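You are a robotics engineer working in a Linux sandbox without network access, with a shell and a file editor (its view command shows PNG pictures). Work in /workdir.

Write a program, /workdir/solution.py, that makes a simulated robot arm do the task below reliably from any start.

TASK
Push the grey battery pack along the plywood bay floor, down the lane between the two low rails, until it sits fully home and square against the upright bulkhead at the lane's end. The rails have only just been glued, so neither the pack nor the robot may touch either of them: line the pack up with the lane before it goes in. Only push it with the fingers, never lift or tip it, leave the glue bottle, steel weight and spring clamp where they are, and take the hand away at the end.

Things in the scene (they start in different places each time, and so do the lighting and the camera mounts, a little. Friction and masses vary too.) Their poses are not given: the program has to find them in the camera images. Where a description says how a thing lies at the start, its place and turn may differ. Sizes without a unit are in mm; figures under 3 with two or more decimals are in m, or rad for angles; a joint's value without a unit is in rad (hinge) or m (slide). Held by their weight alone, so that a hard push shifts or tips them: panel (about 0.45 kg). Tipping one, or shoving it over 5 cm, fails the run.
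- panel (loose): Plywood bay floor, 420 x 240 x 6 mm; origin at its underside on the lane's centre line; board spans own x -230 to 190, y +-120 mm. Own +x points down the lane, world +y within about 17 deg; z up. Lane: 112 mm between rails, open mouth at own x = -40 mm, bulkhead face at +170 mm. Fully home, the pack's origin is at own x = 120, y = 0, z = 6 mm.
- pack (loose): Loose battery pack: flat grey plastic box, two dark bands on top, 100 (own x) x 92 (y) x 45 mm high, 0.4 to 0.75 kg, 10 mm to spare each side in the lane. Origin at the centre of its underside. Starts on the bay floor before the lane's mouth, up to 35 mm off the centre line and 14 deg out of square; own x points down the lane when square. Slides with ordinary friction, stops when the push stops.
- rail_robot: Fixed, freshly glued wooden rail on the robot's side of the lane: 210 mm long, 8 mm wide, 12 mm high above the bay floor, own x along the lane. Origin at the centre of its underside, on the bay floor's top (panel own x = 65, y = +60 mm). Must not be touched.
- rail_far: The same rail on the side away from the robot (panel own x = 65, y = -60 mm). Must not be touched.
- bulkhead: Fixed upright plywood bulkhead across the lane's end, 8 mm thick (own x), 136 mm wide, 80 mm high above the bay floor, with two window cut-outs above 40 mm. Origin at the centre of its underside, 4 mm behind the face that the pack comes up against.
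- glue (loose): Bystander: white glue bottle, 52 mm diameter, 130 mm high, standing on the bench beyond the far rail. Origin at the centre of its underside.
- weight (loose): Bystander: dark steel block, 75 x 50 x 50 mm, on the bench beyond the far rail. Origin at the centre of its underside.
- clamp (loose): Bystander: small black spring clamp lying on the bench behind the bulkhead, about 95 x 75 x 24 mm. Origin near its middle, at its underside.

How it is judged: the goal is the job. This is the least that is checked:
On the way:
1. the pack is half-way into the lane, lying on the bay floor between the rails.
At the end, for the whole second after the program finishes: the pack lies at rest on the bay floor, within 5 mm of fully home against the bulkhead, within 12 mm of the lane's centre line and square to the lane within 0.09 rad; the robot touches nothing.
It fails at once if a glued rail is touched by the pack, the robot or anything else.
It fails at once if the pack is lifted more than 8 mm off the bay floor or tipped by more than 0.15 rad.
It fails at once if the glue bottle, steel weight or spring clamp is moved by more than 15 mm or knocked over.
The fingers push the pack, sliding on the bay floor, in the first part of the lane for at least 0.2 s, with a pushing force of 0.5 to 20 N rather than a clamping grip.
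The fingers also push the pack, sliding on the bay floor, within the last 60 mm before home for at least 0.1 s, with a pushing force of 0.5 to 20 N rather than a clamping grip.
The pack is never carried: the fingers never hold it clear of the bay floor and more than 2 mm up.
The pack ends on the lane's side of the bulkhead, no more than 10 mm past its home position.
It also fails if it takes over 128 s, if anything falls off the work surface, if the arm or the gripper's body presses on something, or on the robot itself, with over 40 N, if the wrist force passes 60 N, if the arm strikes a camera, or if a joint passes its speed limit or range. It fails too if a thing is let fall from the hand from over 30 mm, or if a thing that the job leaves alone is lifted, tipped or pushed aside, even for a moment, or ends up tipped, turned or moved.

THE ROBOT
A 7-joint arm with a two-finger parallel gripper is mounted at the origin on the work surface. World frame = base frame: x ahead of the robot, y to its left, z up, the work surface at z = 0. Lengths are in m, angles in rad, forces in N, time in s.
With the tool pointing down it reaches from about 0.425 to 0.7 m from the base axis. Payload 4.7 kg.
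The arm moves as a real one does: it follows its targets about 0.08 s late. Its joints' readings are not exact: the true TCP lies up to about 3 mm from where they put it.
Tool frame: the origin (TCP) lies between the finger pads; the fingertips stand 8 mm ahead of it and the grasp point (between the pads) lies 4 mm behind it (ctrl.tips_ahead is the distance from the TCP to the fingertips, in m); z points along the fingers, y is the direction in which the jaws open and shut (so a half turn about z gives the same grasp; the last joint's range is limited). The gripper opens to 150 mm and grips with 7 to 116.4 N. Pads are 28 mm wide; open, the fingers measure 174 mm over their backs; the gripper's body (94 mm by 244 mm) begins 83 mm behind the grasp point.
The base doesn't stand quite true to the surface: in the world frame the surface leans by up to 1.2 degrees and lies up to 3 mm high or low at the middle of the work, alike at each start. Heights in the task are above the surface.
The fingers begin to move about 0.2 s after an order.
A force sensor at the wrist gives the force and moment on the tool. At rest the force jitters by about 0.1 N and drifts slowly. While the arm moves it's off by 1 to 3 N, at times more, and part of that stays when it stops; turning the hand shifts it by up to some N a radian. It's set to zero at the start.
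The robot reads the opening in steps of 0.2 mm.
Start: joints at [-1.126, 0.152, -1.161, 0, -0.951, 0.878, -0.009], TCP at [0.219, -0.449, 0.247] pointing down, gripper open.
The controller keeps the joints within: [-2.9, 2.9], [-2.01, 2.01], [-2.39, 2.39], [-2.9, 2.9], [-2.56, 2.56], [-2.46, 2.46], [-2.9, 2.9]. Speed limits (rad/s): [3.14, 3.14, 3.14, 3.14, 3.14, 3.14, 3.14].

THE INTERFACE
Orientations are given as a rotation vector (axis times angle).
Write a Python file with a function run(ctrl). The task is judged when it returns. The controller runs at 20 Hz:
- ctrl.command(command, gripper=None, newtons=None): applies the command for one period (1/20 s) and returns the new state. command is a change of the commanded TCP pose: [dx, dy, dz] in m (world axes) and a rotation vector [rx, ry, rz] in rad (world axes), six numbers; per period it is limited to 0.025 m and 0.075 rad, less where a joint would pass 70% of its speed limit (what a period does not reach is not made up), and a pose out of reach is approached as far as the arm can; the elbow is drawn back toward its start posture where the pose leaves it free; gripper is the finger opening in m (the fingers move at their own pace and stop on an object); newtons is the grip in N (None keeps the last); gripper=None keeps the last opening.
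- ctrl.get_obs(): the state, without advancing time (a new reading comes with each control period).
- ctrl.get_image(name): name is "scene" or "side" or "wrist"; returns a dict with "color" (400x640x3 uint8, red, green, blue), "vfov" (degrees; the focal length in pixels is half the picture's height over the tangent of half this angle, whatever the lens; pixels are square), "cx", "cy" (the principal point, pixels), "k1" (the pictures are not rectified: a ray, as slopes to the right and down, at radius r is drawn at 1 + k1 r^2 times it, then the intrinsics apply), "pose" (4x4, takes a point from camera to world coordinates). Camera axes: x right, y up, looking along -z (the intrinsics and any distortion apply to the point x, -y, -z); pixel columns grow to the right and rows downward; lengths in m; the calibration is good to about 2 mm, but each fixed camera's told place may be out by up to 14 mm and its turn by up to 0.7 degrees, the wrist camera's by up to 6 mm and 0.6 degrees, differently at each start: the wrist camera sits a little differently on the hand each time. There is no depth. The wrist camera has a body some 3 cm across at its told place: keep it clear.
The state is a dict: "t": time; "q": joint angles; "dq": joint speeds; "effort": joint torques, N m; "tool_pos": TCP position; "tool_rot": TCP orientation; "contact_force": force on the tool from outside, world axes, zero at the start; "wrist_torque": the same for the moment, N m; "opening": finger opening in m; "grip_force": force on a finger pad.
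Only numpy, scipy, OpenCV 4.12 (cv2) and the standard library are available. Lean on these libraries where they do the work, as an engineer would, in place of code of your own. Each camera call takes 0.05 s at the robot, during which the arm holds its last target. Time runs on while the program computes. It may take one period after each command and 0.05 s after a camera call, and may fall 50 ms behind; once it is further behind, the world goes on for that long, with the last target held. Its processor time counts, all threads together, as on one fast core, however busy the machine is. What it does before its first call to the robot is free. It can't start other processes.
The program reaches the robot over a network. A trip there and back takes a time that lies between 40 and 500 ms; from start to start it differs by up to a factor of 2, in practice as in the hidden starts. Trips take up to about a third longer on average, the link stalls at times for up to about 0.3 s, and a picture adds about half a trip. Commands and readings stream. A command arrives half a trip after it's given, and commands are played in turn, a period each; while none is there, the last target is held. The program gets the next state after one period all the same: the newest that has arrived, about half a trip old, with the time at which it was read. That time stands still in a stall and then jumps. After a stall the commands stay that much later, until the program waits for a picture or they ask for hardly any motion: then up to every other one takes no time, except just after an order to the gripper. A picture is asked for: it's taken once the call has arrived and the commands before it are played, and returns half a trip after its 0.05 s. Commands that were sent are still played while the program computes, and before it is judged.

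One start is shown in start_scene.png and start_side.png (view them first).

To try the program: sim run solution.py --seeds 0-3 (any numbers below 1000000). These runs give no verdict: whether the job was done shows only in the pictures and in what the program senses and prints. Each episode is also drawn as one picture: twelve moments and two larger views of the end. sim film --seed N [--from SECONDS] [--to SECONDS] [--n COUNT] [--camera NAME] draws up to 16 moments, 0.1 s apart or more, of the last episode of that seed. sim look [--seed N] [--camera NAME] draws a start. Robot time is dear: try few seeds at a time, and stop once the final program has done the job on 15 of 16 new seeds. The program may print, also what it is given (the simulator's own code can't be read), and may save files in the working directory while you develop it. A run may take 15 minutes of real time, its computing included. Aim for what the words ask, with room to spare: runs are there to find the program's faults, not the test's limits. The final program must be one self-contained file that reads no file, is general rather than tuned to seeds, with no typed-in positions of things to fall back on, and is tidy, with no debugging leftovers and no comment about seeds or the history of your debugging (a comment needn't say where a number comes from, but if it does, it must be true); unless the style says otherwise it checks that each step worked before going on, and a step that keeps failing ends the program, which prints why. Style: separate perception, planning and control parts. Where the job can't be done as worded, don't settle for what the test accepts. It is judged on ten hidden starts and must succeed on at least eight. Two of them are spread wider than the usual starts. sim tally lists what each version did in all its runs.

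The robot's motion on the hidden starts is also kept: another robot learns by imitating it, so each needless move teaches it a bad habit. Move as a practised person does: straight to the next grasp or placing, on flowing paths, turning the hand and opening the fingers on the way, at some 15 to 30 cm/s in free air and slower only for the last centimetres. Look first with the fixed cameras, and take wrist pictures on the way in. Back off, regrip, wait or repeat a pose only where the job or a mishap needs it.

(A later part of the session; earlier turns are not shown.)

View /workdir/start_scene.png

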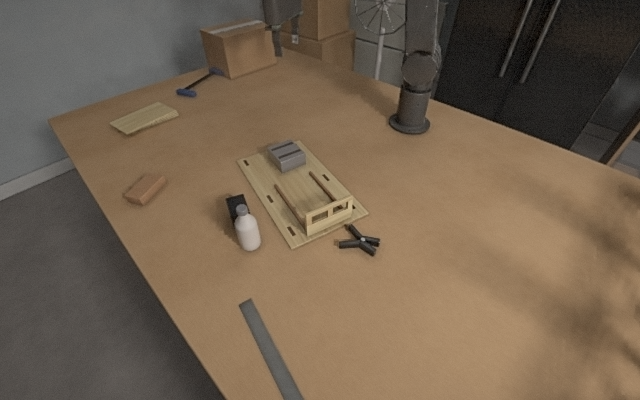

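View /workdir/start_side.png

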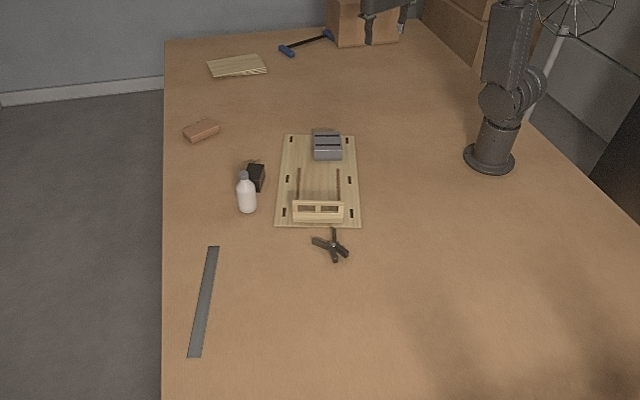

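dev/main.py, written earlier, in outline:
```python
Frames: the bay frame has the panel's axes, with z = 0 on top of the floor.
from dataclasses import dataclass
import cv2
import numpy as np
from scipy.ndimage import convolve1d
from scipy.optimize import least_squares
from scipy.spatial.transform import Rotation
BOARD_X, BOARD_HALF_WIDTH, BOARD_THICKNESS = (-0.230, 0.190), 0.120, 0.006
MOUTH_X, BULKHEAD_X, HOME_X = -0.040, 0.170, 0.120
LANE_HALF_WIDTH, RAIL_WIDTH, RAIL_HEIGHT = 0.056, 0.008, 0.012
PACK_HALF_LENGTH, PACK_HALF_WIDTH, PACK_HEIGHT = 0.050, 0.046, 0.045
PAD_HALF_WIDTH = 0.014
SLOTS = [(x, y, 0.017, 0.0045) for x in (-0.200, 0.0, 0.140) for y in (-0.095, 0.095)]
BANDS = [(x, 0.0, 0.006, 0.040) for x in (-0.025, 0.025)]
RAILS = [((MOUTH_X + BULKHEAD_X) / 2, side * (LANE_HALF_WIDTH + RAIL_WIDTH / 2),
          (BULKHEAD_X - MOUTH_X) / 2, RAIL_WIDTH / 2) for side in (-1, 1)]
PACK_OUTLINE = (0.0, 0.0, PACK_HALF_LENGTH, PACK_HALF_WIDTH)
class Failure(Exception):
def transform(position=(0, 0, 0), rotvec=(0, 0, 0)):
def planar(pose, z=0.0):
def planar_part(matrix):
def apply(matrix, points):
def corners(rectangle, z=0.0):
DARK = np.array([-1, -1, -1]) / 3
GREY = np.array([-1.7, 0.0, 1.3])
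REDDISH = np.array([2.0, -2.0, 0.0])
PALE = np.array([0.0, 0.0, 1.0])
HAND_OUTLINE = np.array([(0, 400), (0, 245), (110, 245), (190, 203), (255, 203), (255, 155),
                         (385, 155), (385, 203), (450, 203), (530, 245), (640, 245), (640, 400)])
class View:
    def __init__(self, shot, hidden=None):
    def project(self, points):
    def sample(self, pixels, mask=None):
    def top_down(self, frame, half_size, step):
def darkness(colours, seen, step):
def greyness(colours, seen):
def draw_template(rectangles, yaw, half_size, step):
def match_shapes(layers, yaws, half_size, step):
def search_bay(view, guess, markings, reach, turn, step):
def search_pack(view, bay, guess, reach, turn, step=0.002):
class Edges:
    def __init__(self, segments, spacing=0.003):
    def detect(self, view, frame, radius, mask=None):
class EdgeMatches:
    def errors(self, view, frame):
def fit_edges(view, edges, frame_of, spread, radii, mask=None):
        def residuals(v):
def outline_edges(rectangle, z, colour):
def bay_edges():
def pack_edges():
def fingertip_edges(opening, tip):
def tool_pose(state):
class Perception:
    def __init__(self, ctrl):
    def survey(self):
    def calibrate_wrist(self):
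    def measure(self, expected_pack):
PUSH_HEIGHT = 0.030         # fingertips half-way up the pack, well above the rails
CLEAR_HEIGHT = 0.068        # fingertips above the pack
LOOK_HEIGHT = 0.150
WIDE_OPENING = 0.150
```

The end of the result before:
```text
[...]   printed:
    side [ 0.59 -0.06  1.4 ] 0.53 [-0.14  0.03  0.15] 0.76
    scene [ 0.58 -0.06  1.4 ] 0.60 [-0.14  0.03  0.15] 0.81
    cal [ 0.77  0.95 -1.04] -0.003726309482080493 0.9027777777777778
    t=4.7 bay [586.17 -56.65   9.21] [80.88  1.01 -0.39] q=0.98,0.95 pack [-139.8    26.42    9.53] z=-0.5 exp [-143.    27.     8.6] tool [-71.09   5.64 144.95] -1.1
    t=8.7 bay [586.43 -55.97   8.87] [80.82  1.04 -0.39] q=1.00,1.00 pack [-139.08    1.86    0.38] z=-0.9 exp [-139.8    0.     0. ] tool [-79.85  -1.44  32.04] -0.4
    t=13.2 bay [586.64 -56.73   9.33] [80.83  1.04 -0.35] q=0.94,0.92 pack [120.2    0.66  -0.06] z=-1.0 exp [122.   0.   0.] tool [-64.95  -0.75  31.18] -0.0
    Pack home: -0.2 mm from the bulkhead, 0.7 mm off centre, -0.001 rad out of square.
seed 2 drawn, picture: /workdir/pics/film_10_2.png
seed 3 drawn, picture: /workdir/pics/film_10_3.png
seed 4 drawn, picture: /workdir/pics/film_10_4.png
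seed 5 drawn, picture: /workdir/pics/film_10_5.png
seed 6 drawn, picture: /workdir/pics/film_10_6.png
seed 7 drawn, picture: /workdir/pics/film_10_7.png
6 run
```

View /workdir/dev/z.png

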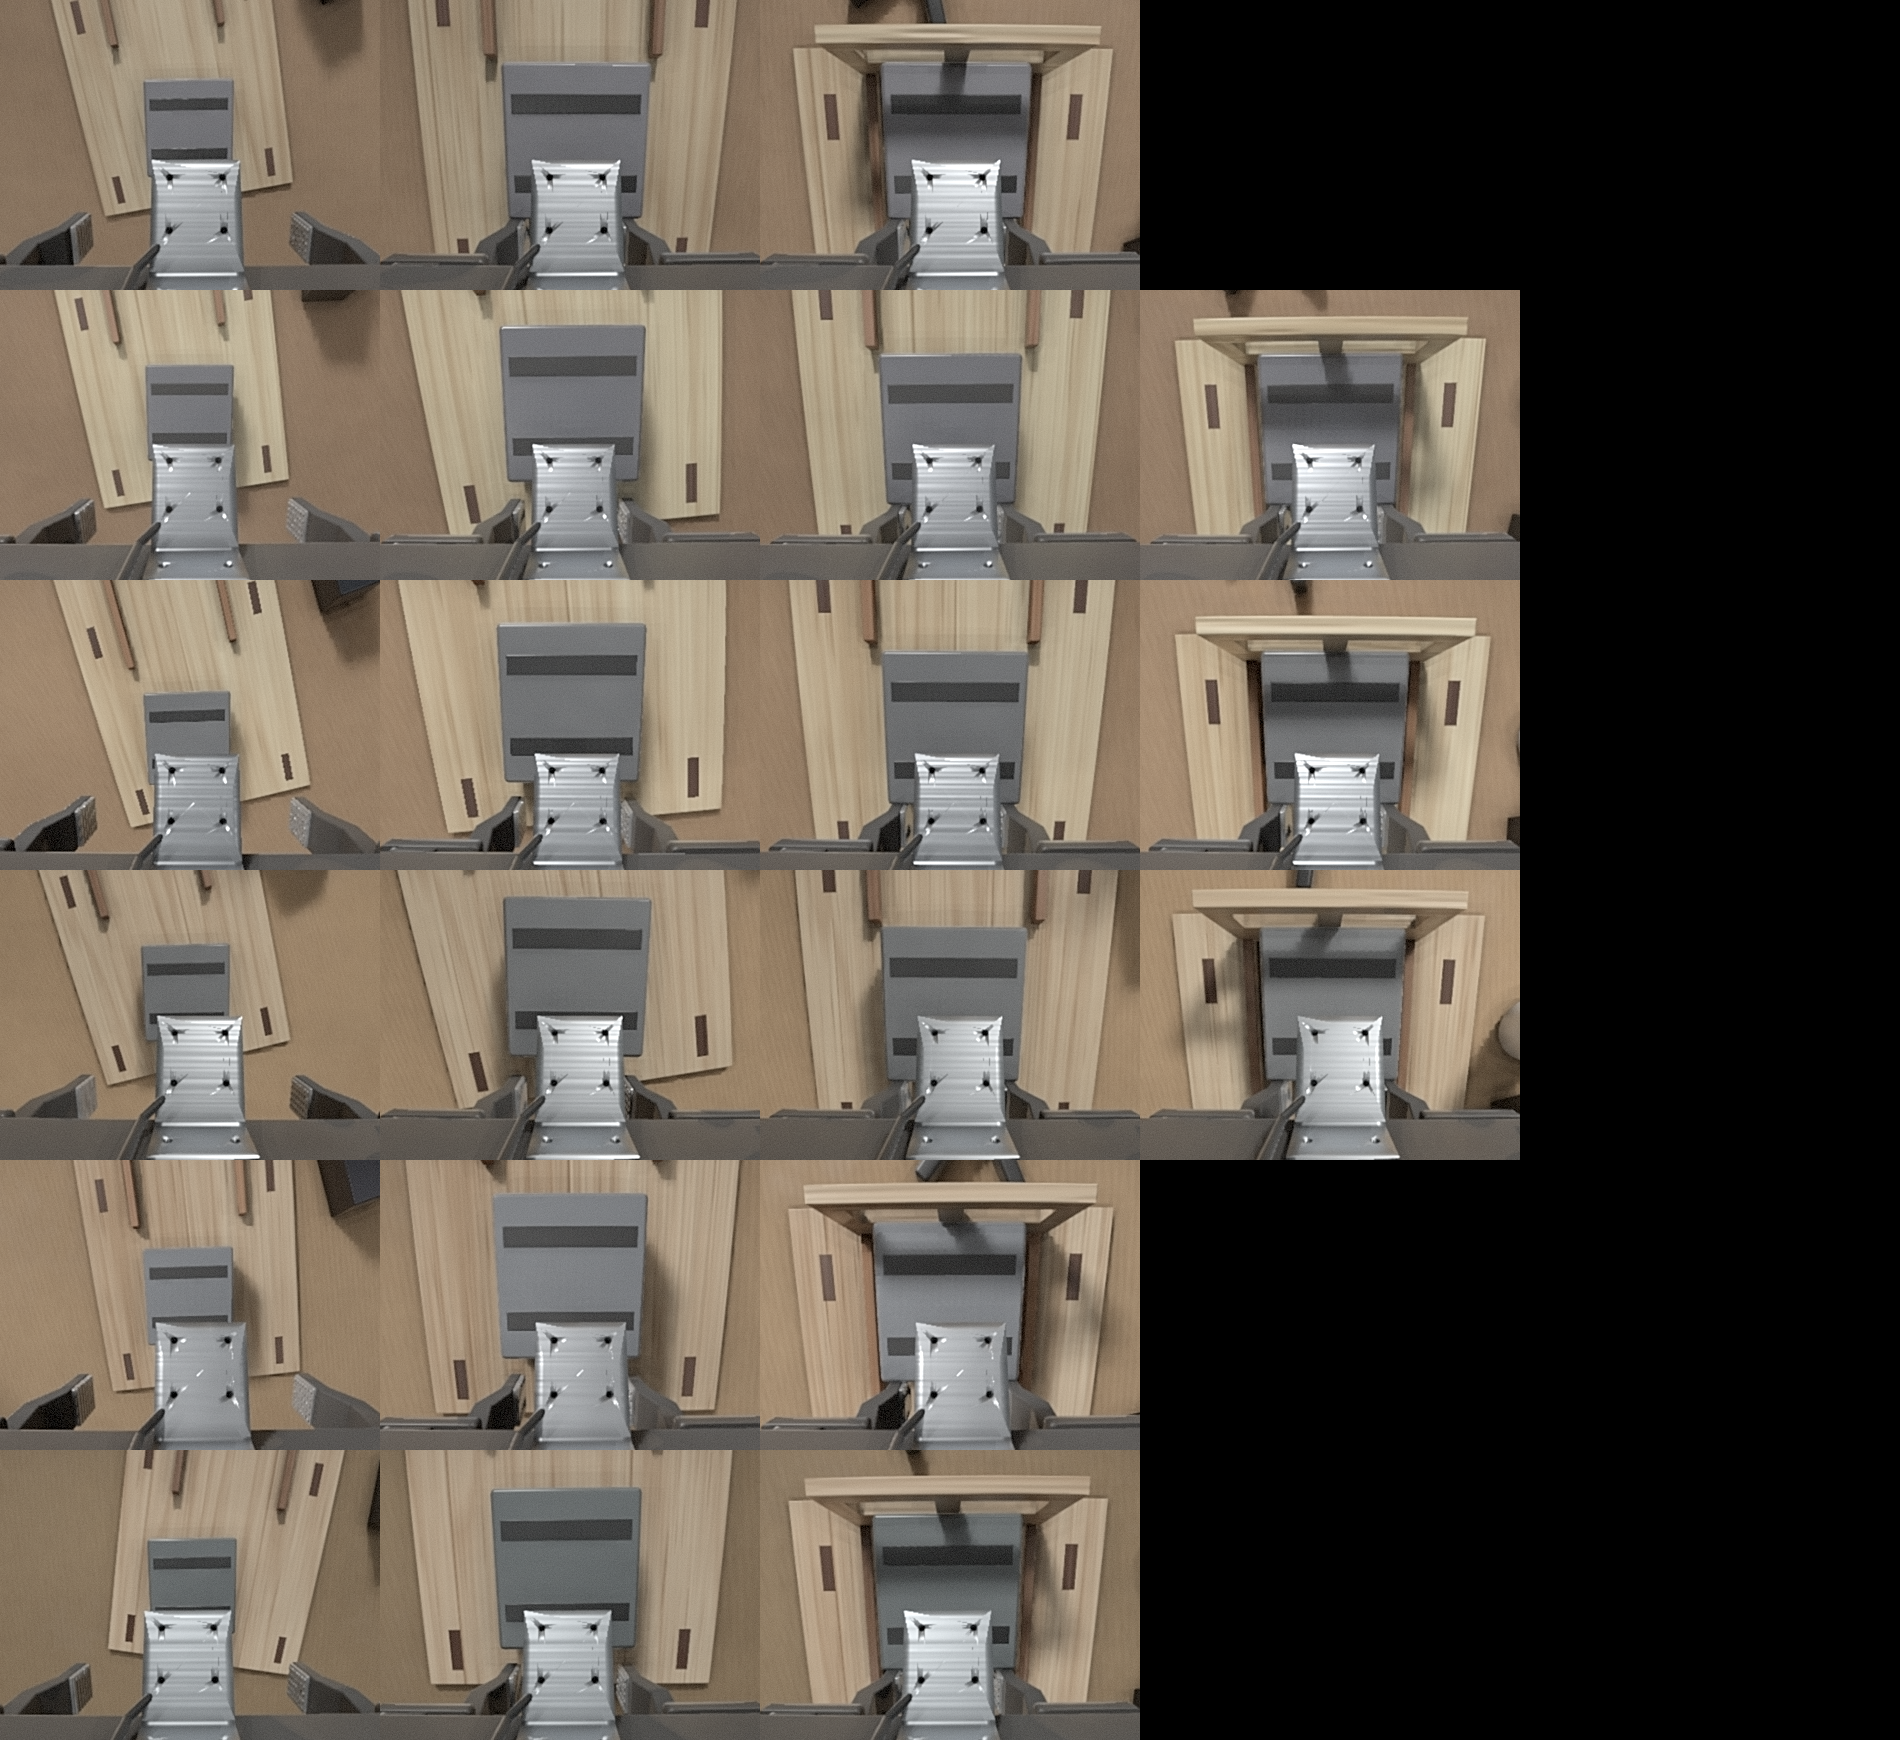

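```bash
cd /workdir/dev; cat > replay.py <<'E'
import sys,pickle,glob,io,contextlib
import numpy as np
from main import *
np.set_printoptions(precision=1,suppress=True,linewidth=220)
for f in sorted(glob.glob('logs/*'))[-int(sys.argv[1]):]:
    log,pics=pickle.load(open(f,'rb'))
    class C:
        tips_ahead=.008;i=-1;n=0;o=pics[0][2]
        def get_obs(s): return s.o
        def get_image(s,n): s.i+=1; s.o=pics[s.i][2]; s.n=pics[s.i][3]; return pics[s.i][1]
        def command(s,c,**k): s.o=log[min(s.n,len(log)-1)][2]; s.n+=1; return s.o
    j=Job(C())
    try:
      with contextlib.redirect_stdout(io.StringIO()): j.find(); j.line_up(); j.push_home()
    except Exception as e: print('replay',e); continue
    B=np.linalg.inv(j.eyes.bay); fin=B@tool_pose(pics[-1][2]); grip=np.linalg.inv(fin)@planar(j.eyes.pack)
    P=[];Z=[];F=[]
    for c,k,o in log[pics[-2][3]:pics[-1][3]]+[(0,0,pics[-1][2])]:
        T=B@tool_pose(o); p=planar_part(T@grip)
        if p[0]>-.095: P.append(p);Z.append(T[2,3]);F.append(o['grip_force'])
    P=np.array(P); print(f[-10:],'clear %.1f'%(1e3*rail_clearance(P)),'y',P[::4,1]*1e3,'yaw',np.degrees(abs(P[:,2]).max()).round(2),'z',np.array([min(Z),max(Z)])*1e3,'padF',np.percentile(F,[10,50,100]))
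E
python3 replay.py 6; sed -i 's/^MAX_SLIP_ANGLE = .*/MAX_SLIP_ANGLE = 0.40/; s/^MAX_LEVER = .*/MAX_LEVER = 0.032/' main.py;  cat main.py wrap.py > dbg.py; cd ..; sim run dev/dbg.py --seeds 4-6 | grep -v -e scene -e side -e drawn
```

```text
814716.pkl clear 8.9 y [-0.9 -0.8 -0.6 -0.7 -0.8 -0.8 -0.7 -0.7 -0.3 -0.4 -0.6 -0.6 -0.5] yaw 0.22 z [30.5 30.8] padF [0.9 1.1 3.2]
816816.pkl clear 7.3 y [ 1.1 -0.7 -0.4  0.   0.1  0.7  1.6  2.1  2.4  2.   1.1  0.7  0.3] yaw 0.62 z [30.2 30.8] padF [1.  1.4 3.1]
817303.pkl clear 7.9 y [-2.3 -1.8 -1.2 -1.  -0.9 -0.4 -0.8 -1.1 -1.1 -1.1 -1.  -1.2 -1.3 -1.3] yaw 0.28 z [30.9 31.1] padF [0.6 0.7 1.6]
817851.pkl clear 4.8 y [ 0.3 -3.5 -5.  -4.  -2.7 -2.3 -1.5 -0.3  1.4  1.2 -0.4 -0.9 -2.3] yaw 0.45 z [30.  32.7] padF [0.7 0.8 1.6]
824880.pkl clear 5.7 y [1.8 0.8 0.8 0.7 0.7 0.7 0.9 1.3 2.3 4.2 3.2 2.6 2.3] yaw 0.18 z [29.3 31.1] padF [0.6 0.9 1.6]
826852.pkl clear 6.4 y [ 0.1 -0.2 -0.   0.2  0.2  0.3  0.3  0.6  1.8  2.8  3.4  1.8  1.3  0.7] yaw 0.52 z [28.6 30.9] padF [0.4 0.7 1.2]
seed 4: ran (15.0 s, 0.16 s of it while the program computed)
  peaks (forces smoothed over 0.04 s; joint_speed as a share of its limit): {'wrist_N': 6.57, 'joint_speed': 0.31}
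  printed:
    cal [-1.05 -0.46  4.77] -0.004804596607331485 0.9166666666666666
    t=5.1 bay [614.96 -73.19   9.87] [75.82  0.89 -0.19] q=0.99,1.00 pack [-132.56   -8.23   -9.23] z=0.5 exp [-134.     -8.     -8.59] tool [-79.8   -1.53 143.26] 0.3
    t=7.9 bay [615.25 -73.52   9.73] [75.85  0.91 -0.23] q=1.00,0.96 pack [-98.43  -0.13   0.02] z=-0.9 exp [-102.    0.    0.] tool [-66.35   1.05  31.53] -0.0
    t=11.7 bay [615.5  -73.78   9.82] [75.82  0.91 -0.23] q=0.95,0.92 pack [119.98   0.99   0.03] z=-0.8 exp [122.   0.   0.] tool [-64.64   1.2   30.94] -0.1
    Pack home: 0.0 mm from the bulkhead, 1.0 mm off centre, 0.000 rad out of square.
seed 5: ran (14.66 s, 0.16 s of it while the program computed)
  peaks (forces smoothed over 0.04 s; joint_speed as a share of its limit): {'wrist_N': 4.41, 'joint_speed': 0.3}
  printed:
    cal [-4.21 -2.13  3.13] 0.0030610122659701375 0.8194444444444444
    t=4.7 bay [497.45   2.65   8.62] [82.72  0.72 -0.69] q=0.94,0.97 pack [-145.99   -8.11  -13.17] z=0.6 exp [-147.    -10.    -14.32] tool [-80.44  -6.47 144.9 ] -1.6
    t=7.7 bay [497.     1.85   8.43] [82.69  0.73 -0.7 ] q=0.88,0.99 pack [-100.53   -2.6    -0.64] z=-1.2 exp [-102.    0.    0.] tool [-65.18   2.24  32.06] 0.7
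    t=11.4 bay [496.33   1.62   7.55] [82.66  0.78 -0.7 ] q=0.98,0.86 pack [120.06  -2.01   0.09] z=-1.1 exp [122.   0.   0.] tool [-64.83   3.64  32.6 ] 0.1
    Pack home: -0.1 mm from the bulkhead, -2.0 mm off centre, 0.002 rad out of square.
seed 6: ran (14.98 s, 0.15 s of it while the program computed)
  peaks (forces smoothed over 0.04 s; joint_speed as a share of its limit): {'wrist_N': 4.41, 'joint_speed': 0.3}
  printed:
    cal [ 0.26 -1.38 -5.43] -0.0024914290354347357 0.8333333333333334
    t=5.0 bay [479.78  -3.6    6.24] [85.9   0.95  0.05] q=0.89,1.00 pack [-123.26    9.48   -4.81] z=0.6 exp [-124.     11.     -5.73] tool [-72.01   0.03 146.78] -1.9
    t=7.8 bay [480.42  -3.99   6.14] [85.91  0.96  0.05] q=0.93,0.99 pack [-102.15    3.77    0.09] z=-0.8 exp [-102.    0.    0.] tool [-64.48  -2.19  31.38] -0.0
    t=11.6 bay [480.35  -4.39   6.04] [85.81  0.97  0.12] q=0.93,0.83 pack [120.21   2.19  -0.03] z=-0.2 exp [122.   0.   0.] tool [-64.35  -3.14  30.91] 0.1
    Pack home: -0.2 mm from the bulkhead, 2.2 mm off centre, -0.000 rad out of square.
3 run
```

```bash
cd /workdir/dev; python3 replay.py 3; python3 -c "import matplotlib" ; cat > track.py <<'E'
import sys,pickle,glob
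from main import *
np.set_printoptions(precision=1,suppress=True,linewidth=220)
for key in sys.argv[1:]:
    log,pics=pickle.load(open(glob.glob('logs/*%s*'%key)[0],'rb'))
    T=tool_pose(pics[0][2]); Ts=[]
    for c,k,o in log:
        T=T.copy(); T[:3,3]+=c[:3]; T[:3,:3]=Rotation.from_rotvec(c[3:]).as_matrix()@T[:3,:3]; Ts.append(T)
    a,b=pics[-2][3],pics[-1][3]; F=np.linalg.inv(Ts[b-1]@FINGERS_DOWN); C=np.array([(F@T)[:3,3] for T in Ts[a-1:b]])
    print(key)
    for c,k,o in log[a:b:2]+[(0,0,pics[-1][2])]:
        A=F@tool_pose(o)@FINGERS_DOWN; print('%.2f'%o['t'],A[:3,3]*1e3,'cmd y %.1f'%(1e3*np.interp(A[0,3],C[:,0],C[:,1])),'rot mrad',Rotation.from_matrix(A[:3,:3]).as_rotvec()*1e3,'dq mrad',(o['q']-log[a][2]['q'])*1e3)
E
python3 track.py 817851 824880 826852
```

```text
858649.pkl clear 5.4 y [ 1.9 -0.2 -0.5  0.5  0.8  1.1  1.1  1.7  2.1  4.5  3.9  2.8  2.6] yaw 0.18 z [29.3 31.8] padF [0.7 0.9 1.4]
858828.pkl clear 6.3 y [0.1 0.2 0.1 0.1 0.5 1.6 2.4 3.1 3.7 2.3 1.7 1.3 1. ] yaw 0.18 z [29.9 31.2] padF [1.1 1.8 2.7]
859087.pkl clear 6.0 y [-3.5 -3.8 -2.5 -2.1 -1.9 -1.8 -0.8  0.8  1.2  1.  -0.6 -1.3 -1.8] yaw 0.33 z [30.6 31.8] padF [0.7 0.7 1.4]
817851
10.72 [-224.1    5.8   -0.3] cmd y 3.4 rot mrad [-0.9 -1.8  1.3] dq mrad [0. 0. 0. 0. 0. 0. 0.]
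10.82 [-223.8    5.3    0.1] cmd y 3.4 rot mrad [-1.6 -2.4  3.6] dq mrad [ 0.  -0.   0.8  0.8  0.   0.2 -2.5]
10.89 [-223.6    5.     0.2] cmd y 3.4 rot mrad [-2.2 -3.   5.5] dq mrad [ 0.  -0.   1.2  1.6  0.   0.2 -4.6]
11.03 [-223.3    4.8    0.4] cmd y 3.4 rot mrad [-2.7 -3.6  7.2] dq mrad [-0.   0.   1.6  2.3  0.   0.3 -6.5]
11.10 [-223.3    4.8    0.4] cmd y 3.4 rot mrad [-2.7 -3.7  5.6] dq mrad [ 0.  -0.   1.7  2.3 -0.   0.3 -4.8]
11.18 [-223.     4.8    0.4] cmd y 3.4 rot mrad [-2.4 -3.7  3.2] dq mrad [ 0.5  0.   1.7  2.3 -0.   0.6 -1.9]
11.32 [-218.9    4.     0.5] cmd y 3.1 rot mrad [-2.1 -2.   0.2] dq mrad [10.5 -0.   1.7  0.4  0.   0.7 11.6]
11.43 [-214.4    3.     0.5] cmd y 2.8 rot mrad [-2.5 -0.1 -1.4] dq mrad [21.5 -0.   1.7 -1.7 -0.  -0.  24.6]
11.53 [-207.7    1.     1. ] cmd y 2.3 rot mrad [-4.3  5.2 -0.8] dq mrad [40.  -0.7  1.5 -7.1 -0.1 -2.  43.8]
11.62 [-197.7   -1.3    1.9] cmd y 1.6 rot mrad [-8.9  4.2 -0.4] dq mrad [59.3 -3.8 -0.2 -5.8  0.1 -4.6 62.3]
11.72 [-186.1   -1.6    1.8] cmd y 0.9 rot mrad [-9.4  3.   0.3] dq mrad [81.6 -7.  -4.5 -5.   0.1 -5.8 83.7]
11.82 [-176.9   -1.6    1.7] cmd y 0.4 rot mrad [-9.4  2.9  0.5] dq mrad [100.   -9.4  -7.7  -5.4  -0.2  -6.6 102.1]
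11.92 [-167.5   -1.1    1.5] cmd y 0.1 rot mrad [-8.4  4.2  0.4] dq mrad [120.2 -11.6 -10.9  -7.3  -1.4  -7.5 122.8]
12.02 [-157.2   -0.3    1.2] cmd y 0.0 rot mrad [-6.7  3.5 -0.1] dq mrad [140.5 -13.3 -13.8  -7.1  -2.3  -7.7 143.7]
12.13 [-144.7    0.4    0.8] cmd y -0.0 rot mrad [-5.3  1.6 -0.3] dq mrad [164.3 -14.4 -16.2  -5.7  -3.   -7.8 167.3]
12.23 [-134.3    0.7    0.7] cmd y -0.0 rot mrad [-4.7  0.7 -0.2] dq mrad [184.8 -14.9 -17.3  -5.2  -3.3  -7.9 187.6]
12.33 [-124.1    0.8    0.6] cmd y -0.0 rot mrad [-4.5  0.2 -0.3] dq mrad [205.3 -14.8 -17.7  -5.1  -3.3  -7.9 208.1]
12.43 [-113.8    1.     0.6] cmd y -0.0 rot mrad [-4.4 -0.4 -0.2] dq mrad [225.9 -14.7 -18.   -4.8  -3.4  -7.9 228.6]
12.53 [-104.4    1.5    0.6] cmd y -0.0 rot mrad [-4.3 -0.8 -0.1] dq mrad [244.8 -14.6 -18.1  -4.7  -3.4  -7.9 247.4]
12.59 [-97.6   1.8   0.7] cmd y -0.0 rot mrad [-4.4 -1.  -0.1] dq mrad [258.5 -14.6 -18.1  -4.7  -3.4  -7.9 261. ]
12.69 [-87.6   2.4   0.7] cmd y -0.0 rot mrad [-4.4 -1.3 -0.2] dq mrad [278.8 -14.4 -18.   -4.7  -3.4  -7.7 281.5]
12.82 [-75.4   3.9  -0.6] cmd y -0.0 rot mrad [-1.5 -1.3 -4. ] dq mrad [303.7 -10.5 -17.1  -4.8  -3.4  -7.5 310.2]
12.90 [-67.    4.7  -1. ] cmd y -0.0 rot mrad [ 1.5 -1.2 -5.9] dq mrad [320.6  -6.6 -13.6  -4.8  -3.4  -4.7 328.9]
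13.02 [-55.1   4.5  -1. ] cmd y -0.0 rot mrad [ 2.8 -1.3 -3.7] dq mrad [344.3  -0.8  -7.5  -4.7  -1.1  -0.4 350.4]
13.12 [-45.    4.3  -0.7] cmd y -0.0 rot mrad [ 3.5 -1.4 -2.6] dq mrad [364.4   4.1  -1.6  -4.6   0.8   3.3 369.4]
13.22 [-35.    4.   -0.3] cmd y -0.0 rot mrad [ 3.3 -1.9 -1. ] dq mrad [383.7   8.8   4.4  -4.3   2.3   6.  387. ]
13.32 [-23.9   3.1   0. ] cmd y -0.0 rot mrad [ 1.  -7.1 -0.8] dq mrad [401.1  13.5  10.2   0.3   4.1   5.9 403.1]
13.39 [-19.    2.7   0.2] cmd y -0.0 rot mrad [-0.4 -7.9  0.4] dq mrad [410.1  15.6  13.    0.8   4.9   5.9 410.8]
13.49 [-16.6   2.1   0.3] cmd y -0.0 rot mrad [-1.6 -5.   4. ] dq mrad [417.3  17.9  15.7  -2.5   5.4   6.3 415.1]
13.58 [-15.5   1.8   0.4] cmd y -0.0 rot mrad [-1.9 -1.9  2.9] dq mrad [421.9  19.6  17.7  -5.7   5.6   7.3 421.6]
13.73 [-11.3   1.1   0.4] cmd y -0.0 rot mrad [-3.6 -1.4  1. ] dq mrad [430.5  22.3  20.8  -6.7   6.7   7.3 432.4]
13.82 [-8.6  0.8  0.5] cmd y -0.0 rot mrad [-4.3 -1.2  0.4] dq mrad [436.   24.1  22.7  -7.1   7.4   7.6 438.5]
14.40 [-3.1  0.8  0.5] cmd y -0.0 rot mrad [-4.4  3.5  1. ] dq mrad [450.6  28.8  28.  -12.1   8.1  10.2 453.6]
824880
8.28 [-260.7    5.4    0.6] cmd y 4.2 rot mrad [ -4.7  -1.1 -11. ] dq mrad [0. 0. 0. 0. 0. 0. 0.]
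8.37 [-260.3    5.3    0.6] cmd y 4.2 rot mrad [ -4.7  -1.1 -10.1] dq mrad [ 0.8 -0.  -0.  -0.   0.   0.  -0. ]
8.47 [-260.     5.2    0.6] cmd y 4.2 rot mrad [-4.7 -1.1 -9.3] dq mrad [ 1.6 -0.  -0.   0.   0.  -0.  -0.1]
8.57 [-259.7    5.1    0.6] cmd y 4.2 rot mrad [-4.7 -1.1 -8.8] dq mrad [ 2.  -0.  -0.   0.   0.   0.  -0.1]
8.69 [-259.6    5.     0.6] cmd y 4.2 rot mrad [-4.7 -1.1 -8.5] dq mrad [ 2.4 -0.  -0.  -0.  -0.   0.  -0.1]
8.75 [-259.5    5.     0.6] cmd y 4.2 rot mrad [-4.7 -1.1 -8.3] dq mrad [ 2.5 -0.  -0.  -0.   0.  -0.  -0.1]
8.85 [-259.     4.8    0.5] cmd y 4.2 rot mrad [-5.1 -0.9 -7.3] dq mrad [ 3.6 -0.3 -0.6 -0.   0.  -0.8 -0.1]
8.97 [-256.2    4.9    0.5] cmd y 4.2 rot mrad [-4.8 -1.1 -8.7] dq mrad [ 8.7 -2.7 -3.6 -0.   0.  -1.   6.5]
9.09 [-251.3    4.9    0.5] cmd y 4.1 rot mrad [ -4.7  -1.2 -10.2] dq mrad [17.9 -6.4 -8.  -0.  -1.4 -2.8 17.1]
9.17 [-247.2    4.8    0.5] cmd y 4.0 rot mrad [ -4.7  -1.3 -10.7] dq mrad [ 25.8  -9.3 -11.5  -0.   -2.1  -3.9  25.6]
9.26 [-242.2    4.     0.6] cmd y 3.7 rot mrad [-6.2  1.8 -6.5] dq mrad [ 37.9 -13.3 -16.2  -2.7  -2.8  -7.5  34.2]
9.38 [-233.5    3.5    0.6] cmd y 3.1 rot mrad [-5.5  2.5 -4.2] dq mrad [ 55.8 -18.1 -21.9  -3.7  -3.9  -8.8  49.9]
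9.47 [-224.5    3.     0.6] cmd y 2.4 rot mrad [-4.9  2.4 -3.2] dq mrad [ 73.6 -22.2 -27.   -4.1  -5.  -10.   66.8]
9.57 [-214.2    2.3    0.6] cmd y 1.5 rot mrad [-4.5  1.9 -1.6] dq mrad [ 93.9 -26.5 -32.3  -3.9  -6.2 -11.2  85.5]
9.68 [-202.4    1.5    0.6] cmd y 0.7 rot mrad [-4.4  1.7  0.1] dq mrad [117.5 -31.2 -38.1  -3.9  -7.3 -12.9 107.4]
9.79 [-191.5    1.1    0.6] cmd y 0.2 rot mrad [-4.3  1.6  0.8] dq mrad [139.2 -35.7 -43.7  -3.9  -8.4 -14.6 128.4]
9.89 [-181.5    1.     0.6] cmd y 0.0 rot mrad [-4.2  1.4  0.9] dq mrad [159.3 -40.1 -49.   -3.9  -9.5 -16.2 148.5]
9.99 [-171.4    1.     0.6] cmd y 0.0 rot mrad [-4.1  1.3  0.7] dq mrad [179.5 -44.2 -54.   -3.9 -10.5 -17.7 168.9]
10.00 [-170.6    1.     0.6] cmd y 0.0 rot mrad [-4.1  1.3  0.7] dq mrad [181.2 -44.5 -54.4  -3.9 -10.6 -17.8 170.6]
10.10 [-160.1    1.     0.6] cmd y 0.0 rot mrad [-4.2  0.1  0.3] dq mrad [201.6 -48.1 -58.9  -2.8 -11.4 -19.1 191.1]
10.27 [-143.2    1.     0.6] cmd y 0.0 rot mrad [-4.2 -0.4 -0. ] dq mrad [235.8 -52.8 -64.9  -2.5 -12.5 -20.9 225.6]
10.39 [-130.7    1.     0.6] cmd y 0.0 rot mrad [-4.2 -0.5 -0.1] dq mrad [261.6 -55.4 -68.3  -2.5 -13.1 -21.8 251.5]
10.47 [-123.1    1.     0.6] cmd y 0.0 rot mrad [-4.3 -0.6 -0.2] dq mrad [277.2 -56.6 -69.9  -2.5 -13.3 -22.2 267.1]
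10.48 [-121.5    1.     0.6] cmd y 0.0 rot mrad [-4.3 -0.6 -0.2] dq mrad [280.6 -56.8 -70.3  -2.5 -13.3 -22.3 270.6]
10.65 [-104.7    1.     0.5] cmd y 0.0 rot mrad [-4.2 -0.8 -0.3] dq mrad [315.3 -58.2 -72.5  -2.5 -13.4 -22.7 305.4]
10.74 [-95.5   1.    0.5] cmd y 0.0 rot mrad [-4.2 -3.4  0.6] dq mrad [332.2 -58.3 -73.    0.1 -13.4 -22.8 320.8]
10.88 [-87.1   1.2   0.5] cmd y 0.0 rot mrad [-4.  -0.6  0. ] dq mrad [352.1 -58.3 -73.4  -2.8 -13.5 -22.8 342. ]
10.99 [-77.3   1.4   0.6] cmd y 0.0 rot mrad [-4.3  2.8  1. ] dq mrad [375.7 -58.2 -73.5  -6.4 -13.5 -22.8 365.4]
11.09 [-65.2   1.9   0.7] cmd y 0.0 rot mrad [-4.4 -1.7  0. ] dq mrad [396.9 -58.1 -73.5  -1.8 -13.5 -22.8 386.5]
11.18 [-55.3   2.5   0.9] cmd y 0.0 rot mrad [-4.4 -4.9 -0.8] dq mrad [414.5 -58.1 -73.4   1.4 -13.5 -22.7 404.2]
11.29 [-45.1   3.6  -0.2] cmd y 0.0 rot mrad [-2.6 -2.1 -2.5] dq mrad [438.4 -55.  -73.   -1.3 -13.2 -22.7 430.5]
11.38 [-37.8   4.3  -0.9] cmd y 0.0 rot mrad [ 0.2  1.6 -2.3] dq mrad [456.6 -50.8 -70.3  -4.7 -11.8 -19.4 449.3]
11.43 [-34.1   4.1  -0.9] cmd y 0.0 rot mrad [ 0.5  1.7 -1.5] dq mrad [464.3 -48.8 -68.4  -4.8 -11.1 -18.2 456.2]
11.58 [-20.    3.2  -0.7] cmd y 0.0 rot mrad [-0.4 -4.3 -0.5] dq mrad [487.4 -43.1 -61.9   1.3  -8.8 -16.5 476.9]
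11.68 [-16.3   2.5  -0.2] cmd y 0.0 rot mrad [-1.4 -4.5  2.2] dq mrad [494.9 -41.2 -58.9   1.3  -7.9 -15.6 481.6]
11.78 [-13.6   2.5  -0.1] cmd y 0.0 rot mrad [-0.8 -4.2  0.2] dq mrad [500.4 -39.7 -57.    1.2  -7.3 -13.9 489.1]
11.81 [-12.9   2.4  -0. ] cmd y 0.0 rot mrad [-0.8 -4.4 -0. ] dq mrad [501.8 -39.4 -56.5   1.3  -7.2 -13.5 490.8]
11.88 [-11.3   2.3   0.2] cmd y 0.0 rot mrad [-1.  -3.  -0.2] dq mrad [506.3 -38.4 -55.1  -0.1  -6.7 -12.5 495.8]
12.66 [-3.   1.9  0.5] cmd y 0.0 rot mrad [-1.5  3.5 -0.5] dq mrad [528.6 -33.1 -49.   -6.7  -4.7  -8.7 519.8]
826852
8.72 [-277.     1.3    1.3] cmd y 1.4 rot mrad [-5.7 -1.4  0.1] dq mrad [0. 0. 0. 0. 0. 0. 0.]
8.84 [-277.     1.2    1.5] cmd y 1.4 rot mrad [-6.2 -1.2  0.2] dq mrad [ 0.  -0.4 -0.  -0.  -0.  -0.1 -0.1]
8.94 [-277.     1.1    1.6] cmd y 1.4 rot mrad [-6.4 -1.2  0.3] dq mrad [ 0.1 -0.6 -0.   0.   0.  -0.1 -0.1]
9.03 [-277.     1.3    1.5] cmd y 1.4 rot mrad [-6.3 -1.2  0.2] dq mrad [-0.  -0.8 -0.5 -0.   0.  -0.4 -0.1]
9.12 [-276.8    1.8    1. ] cmd y 1.4 rot mrad [-5.2 -1.5  0.3] dq mrad [ 0.  -0.8 -1.7  0.   0.  -0.4 -0.1]
9.20 [-276.7    2.2    0.9] cmd y 1.4 rot mrad [-4.8 -1.6  0.3] dq mrad [ 0.1 -1.4 -2.8  0.   0.  -0.4 -0.1]
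9.31 [-275.1    2.7    0.7] cmd y 1.4 rot mrad [-4.2 -0.5  0.4] dq mrad [ 3.1 -3.3 -5.7 -1.3 -1.2 -2.3  3. ]
9.43 [-269.9    2.6    0.7] cmd y 1.4 rot mrad [-4.2 -0.7  2.6] dq mrad [ 11.4  -6.8 -10.7  -1.2  -2.1  -4.6   9.2]
9.53 [-264.2    2.4    0.6] cmd y 1.4 rot mrad [-4.3 -0.8  4.2] dq mrad [ 20.3 -10.3 -15.7  -1.2  -3.   -7.   16.5]
9.56 [-262.1    2.3    0.6] cmd y 1.4 rot mrad [-4.4 -0.8  4.3] dq mrad [ 23.7 -11.7 -17.7  -1.3  -3.4  -7.9  19.8]
9.69 [-252.1    1.3    0.7] cmd y 1.2 rot mrad [-6.7  1.1  7.2] dq mrad [ 41.1 -18.4 -26.8  -2.8  -5.1 -14.6  34.6]
9.83 [-237.2    0.9    0.7] cmd y 0.8 rot mrad [-6.2 -0.   4.9] dq mrad [ 64.7 -25.9 -37.3  -2.3  -7.3 -18.6  60.4]
9.94 [-226.1    0.6    0.7] cmd y 0.5 rot mrad [-6.2 -0.3  3.2] dq mrad [ 82.8 -31.2 -44.7  -2.4  -8.8 -21.9  80.3]
10.04 [-217.     0.4    0.7] cmd y 0.2 rot mrad [-6.  -0.6  2.4] dq mrad [ 97.6 -35.1 -50.2  -2.3  -9.9 -24.1  95.9]
10.12 [-210.2    0.3    0.7] cmd y 0.1 rot mrad [-6.2  0.9  0.8] dq mrad [110.  -38.6 -55.   -4.  -10.8 -26.7 110.2]
10.21 [-201.5    0.2    0.7] cmd y 0.0 rot mrad [-6.2 -0.2  1.3] dq mrad [123.6 -41.9 -59.7  -3.1 -11.8 -28.6 123.2]
10.33 [-192.9    0.4    0.5] cmd y 0.0 rot mrad [-5.8  1.1  0. ] dq mrad [139.  -45.6 -65.3  -4.7 -12.9 -31.2 140.1]
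10.44 [-184.6    0.3    0.6] cmd y 0.0 rot mrad [-6.1  6.4  0.6] dq mrad [156.8 -49.5 -70.7 -10.3 -13.9 -34.5 158.4]
10.53 [-175.5    0.5    0.6] cmd y 0.0 rot mrad [-5.4  5.3  0.8] dq mrad [171.3 -52.2 -74.6  -9.5 -14.7 -35.3 172.6]
10.62 [-165.     0.5    0.6] cmd y 0.0 rot mrad [-5.2  2.6  0.4] dq mrad [187.1 -54.8 -78.3  -7.1 -15.3 -36.3 188.3]
10.72 [-152.5    0.6    0.6] cmd y 0.0 rot mrad [-5.1 -1.1 -0.1] dq mrad [205.7 -57.3 -82.   -3.6 -16.1 -37.4 206.8]
10.82 [-141.7    0.6    0.6] cmd y 0.0 rot mrad [-4.9 -2.6 -0.3] dq mrad [222.9 -59.1 -84.8  -2.3 -16.6 -38.3 224. ]
10.88 [-136.8    0.7    0.6] cmd y 0.0 rot mrad [-4.8 -2.7 -0.5] dq mrad [231.3 -59.9 -86.   -2.3 -16.8 -38.7 232.6]
11.03 [-120.9    0.7    0.6] cmd y 0.0 rot mrad [-4.6 -3.  -0.7] dq mrad [258.3 -61.5 -88.8  -2.4 -17.2 -39.7 259.8]
11.13 [-110.8    0.7    0.6] cmd y 0.0 rot mrad [-4.6 -3.2 -0.8] dq mrad [275.3 -62.  -89.8  -2.4 -17.3 -40.  277. ]
11.21 [-103.2    0.8    0.6] cmd y 0.0 rot mrad [-4.5 -3.3 -0.8] dq mrad [288.2 -62.1 -90.2  -2.4 -17.3 -40.1 289.8]
11.31 [-93.1   0.9   0.6] cmd y 0.0 rot mrad [-4.5 -3.6 -0.8] dq mrad [305.4 -62.  -90.4  -2.4 -17.4 -40.1 307. ]
11.37 [-87.2   1.    0.7] cmd y 0.0 rot mrad [-4.4 -3.7 -0.7] dq mrad [315.5 -61.9 -90.5  -2.3 -17.4 -40.1 317.1]
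11.37 [-87.2   1.    0.7] cmd y 0.0 rot mrad [-4.4 -3.7 -0.7] dq mrad [315.5 -61.9 -90.5  -2.3 -17.4 -40.1 317.1]
11.64 [-60.7   2.1   1.1] cmd y 0.0 rot mrad [-5.  -1.9  0.5] dq mrad [362.3 -61.9 -90.6  -4.7 -17.4 -40.1 363. ]
11.72 [-54.9   2.4   1.2] cmd y 0.0 rot mrad [-5.2 -1.9  6.3] dq mrad [372.3 -61.7 -90.4  -4.9 -17.4 -40.1 367.2]
11.82 [-52.6   2.7   0.4] cmd y 0.0 rot mrad [-4.1 -1.4  7.1] dq mrad [376.5 -60.1 -90.1  -5.2 -17.3 -40.1 370.8]
11.93 [-53.2   3.2  -1.1] cmd y 0.0 rot mrad [-0.1  3.2 -5. ] dq mrad [378.6 -55.8 -87.8  -9.6 -17.5 -37.9 385.8]
12.04 [-41.3   3.9  -0.9] cmd y 0.0 rot mrad [ 2.7  4.8 -4.4] dq mrad [400.  -51.5 -82.1 -11.1 -16.8 -32.5 406.8]
12.12 [-30.7   3.1  -0.5] cmd y 0.0 rot mrad [ 0.8  0.7 -2.9] dq mrad [414.9 -48.7 -78.1  -7.1 -15.3 -31.7 419.5]
12.22 [-23.1   2.1  -0.1] cmd y 0.0 rot mrad [-1.6  0.3 -0.3] dq mrad [427.5 -46.3 -74.3  -7.1 -14.  -31.2 429.5]
12.34 [-18.9   1.7   0.1] cmd y 0.0 rot mrad [-2.1  0.3 -0.8] dq mrad [434.4 -44.3 -71.6  -7.2 -13.3 -30.2 436.8]
12.43 [-16.7   1.7   0.1] cmd y 0.0 rot mrad [-2.   0.3 -1.3] dq mrad [438.2 -43.2 -70.2  -7.3 -12.9 -29.3 441.1]
12.53 [-13.2   1.4   0.3] cmd y 0.0 rot mrad [-2.7  0.2 -0.9] dq mrad [444.  -41.9 -68.3  -7.3 -12.3 -28.6 446.6]
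13.16 [-3.4  1.1  0.5] cmd y 0.0 rot mrad [-3.4  3.8 -1.3] dq mrad [462.8 -37.  -61.9 -11.2 -11.  -25.5 466.5]
Traceback (most recent call last):
  File "<string>", line 1, in <module>
    import matplotlib
ModuleNotFoundError: No module named 'matplotlib'
```

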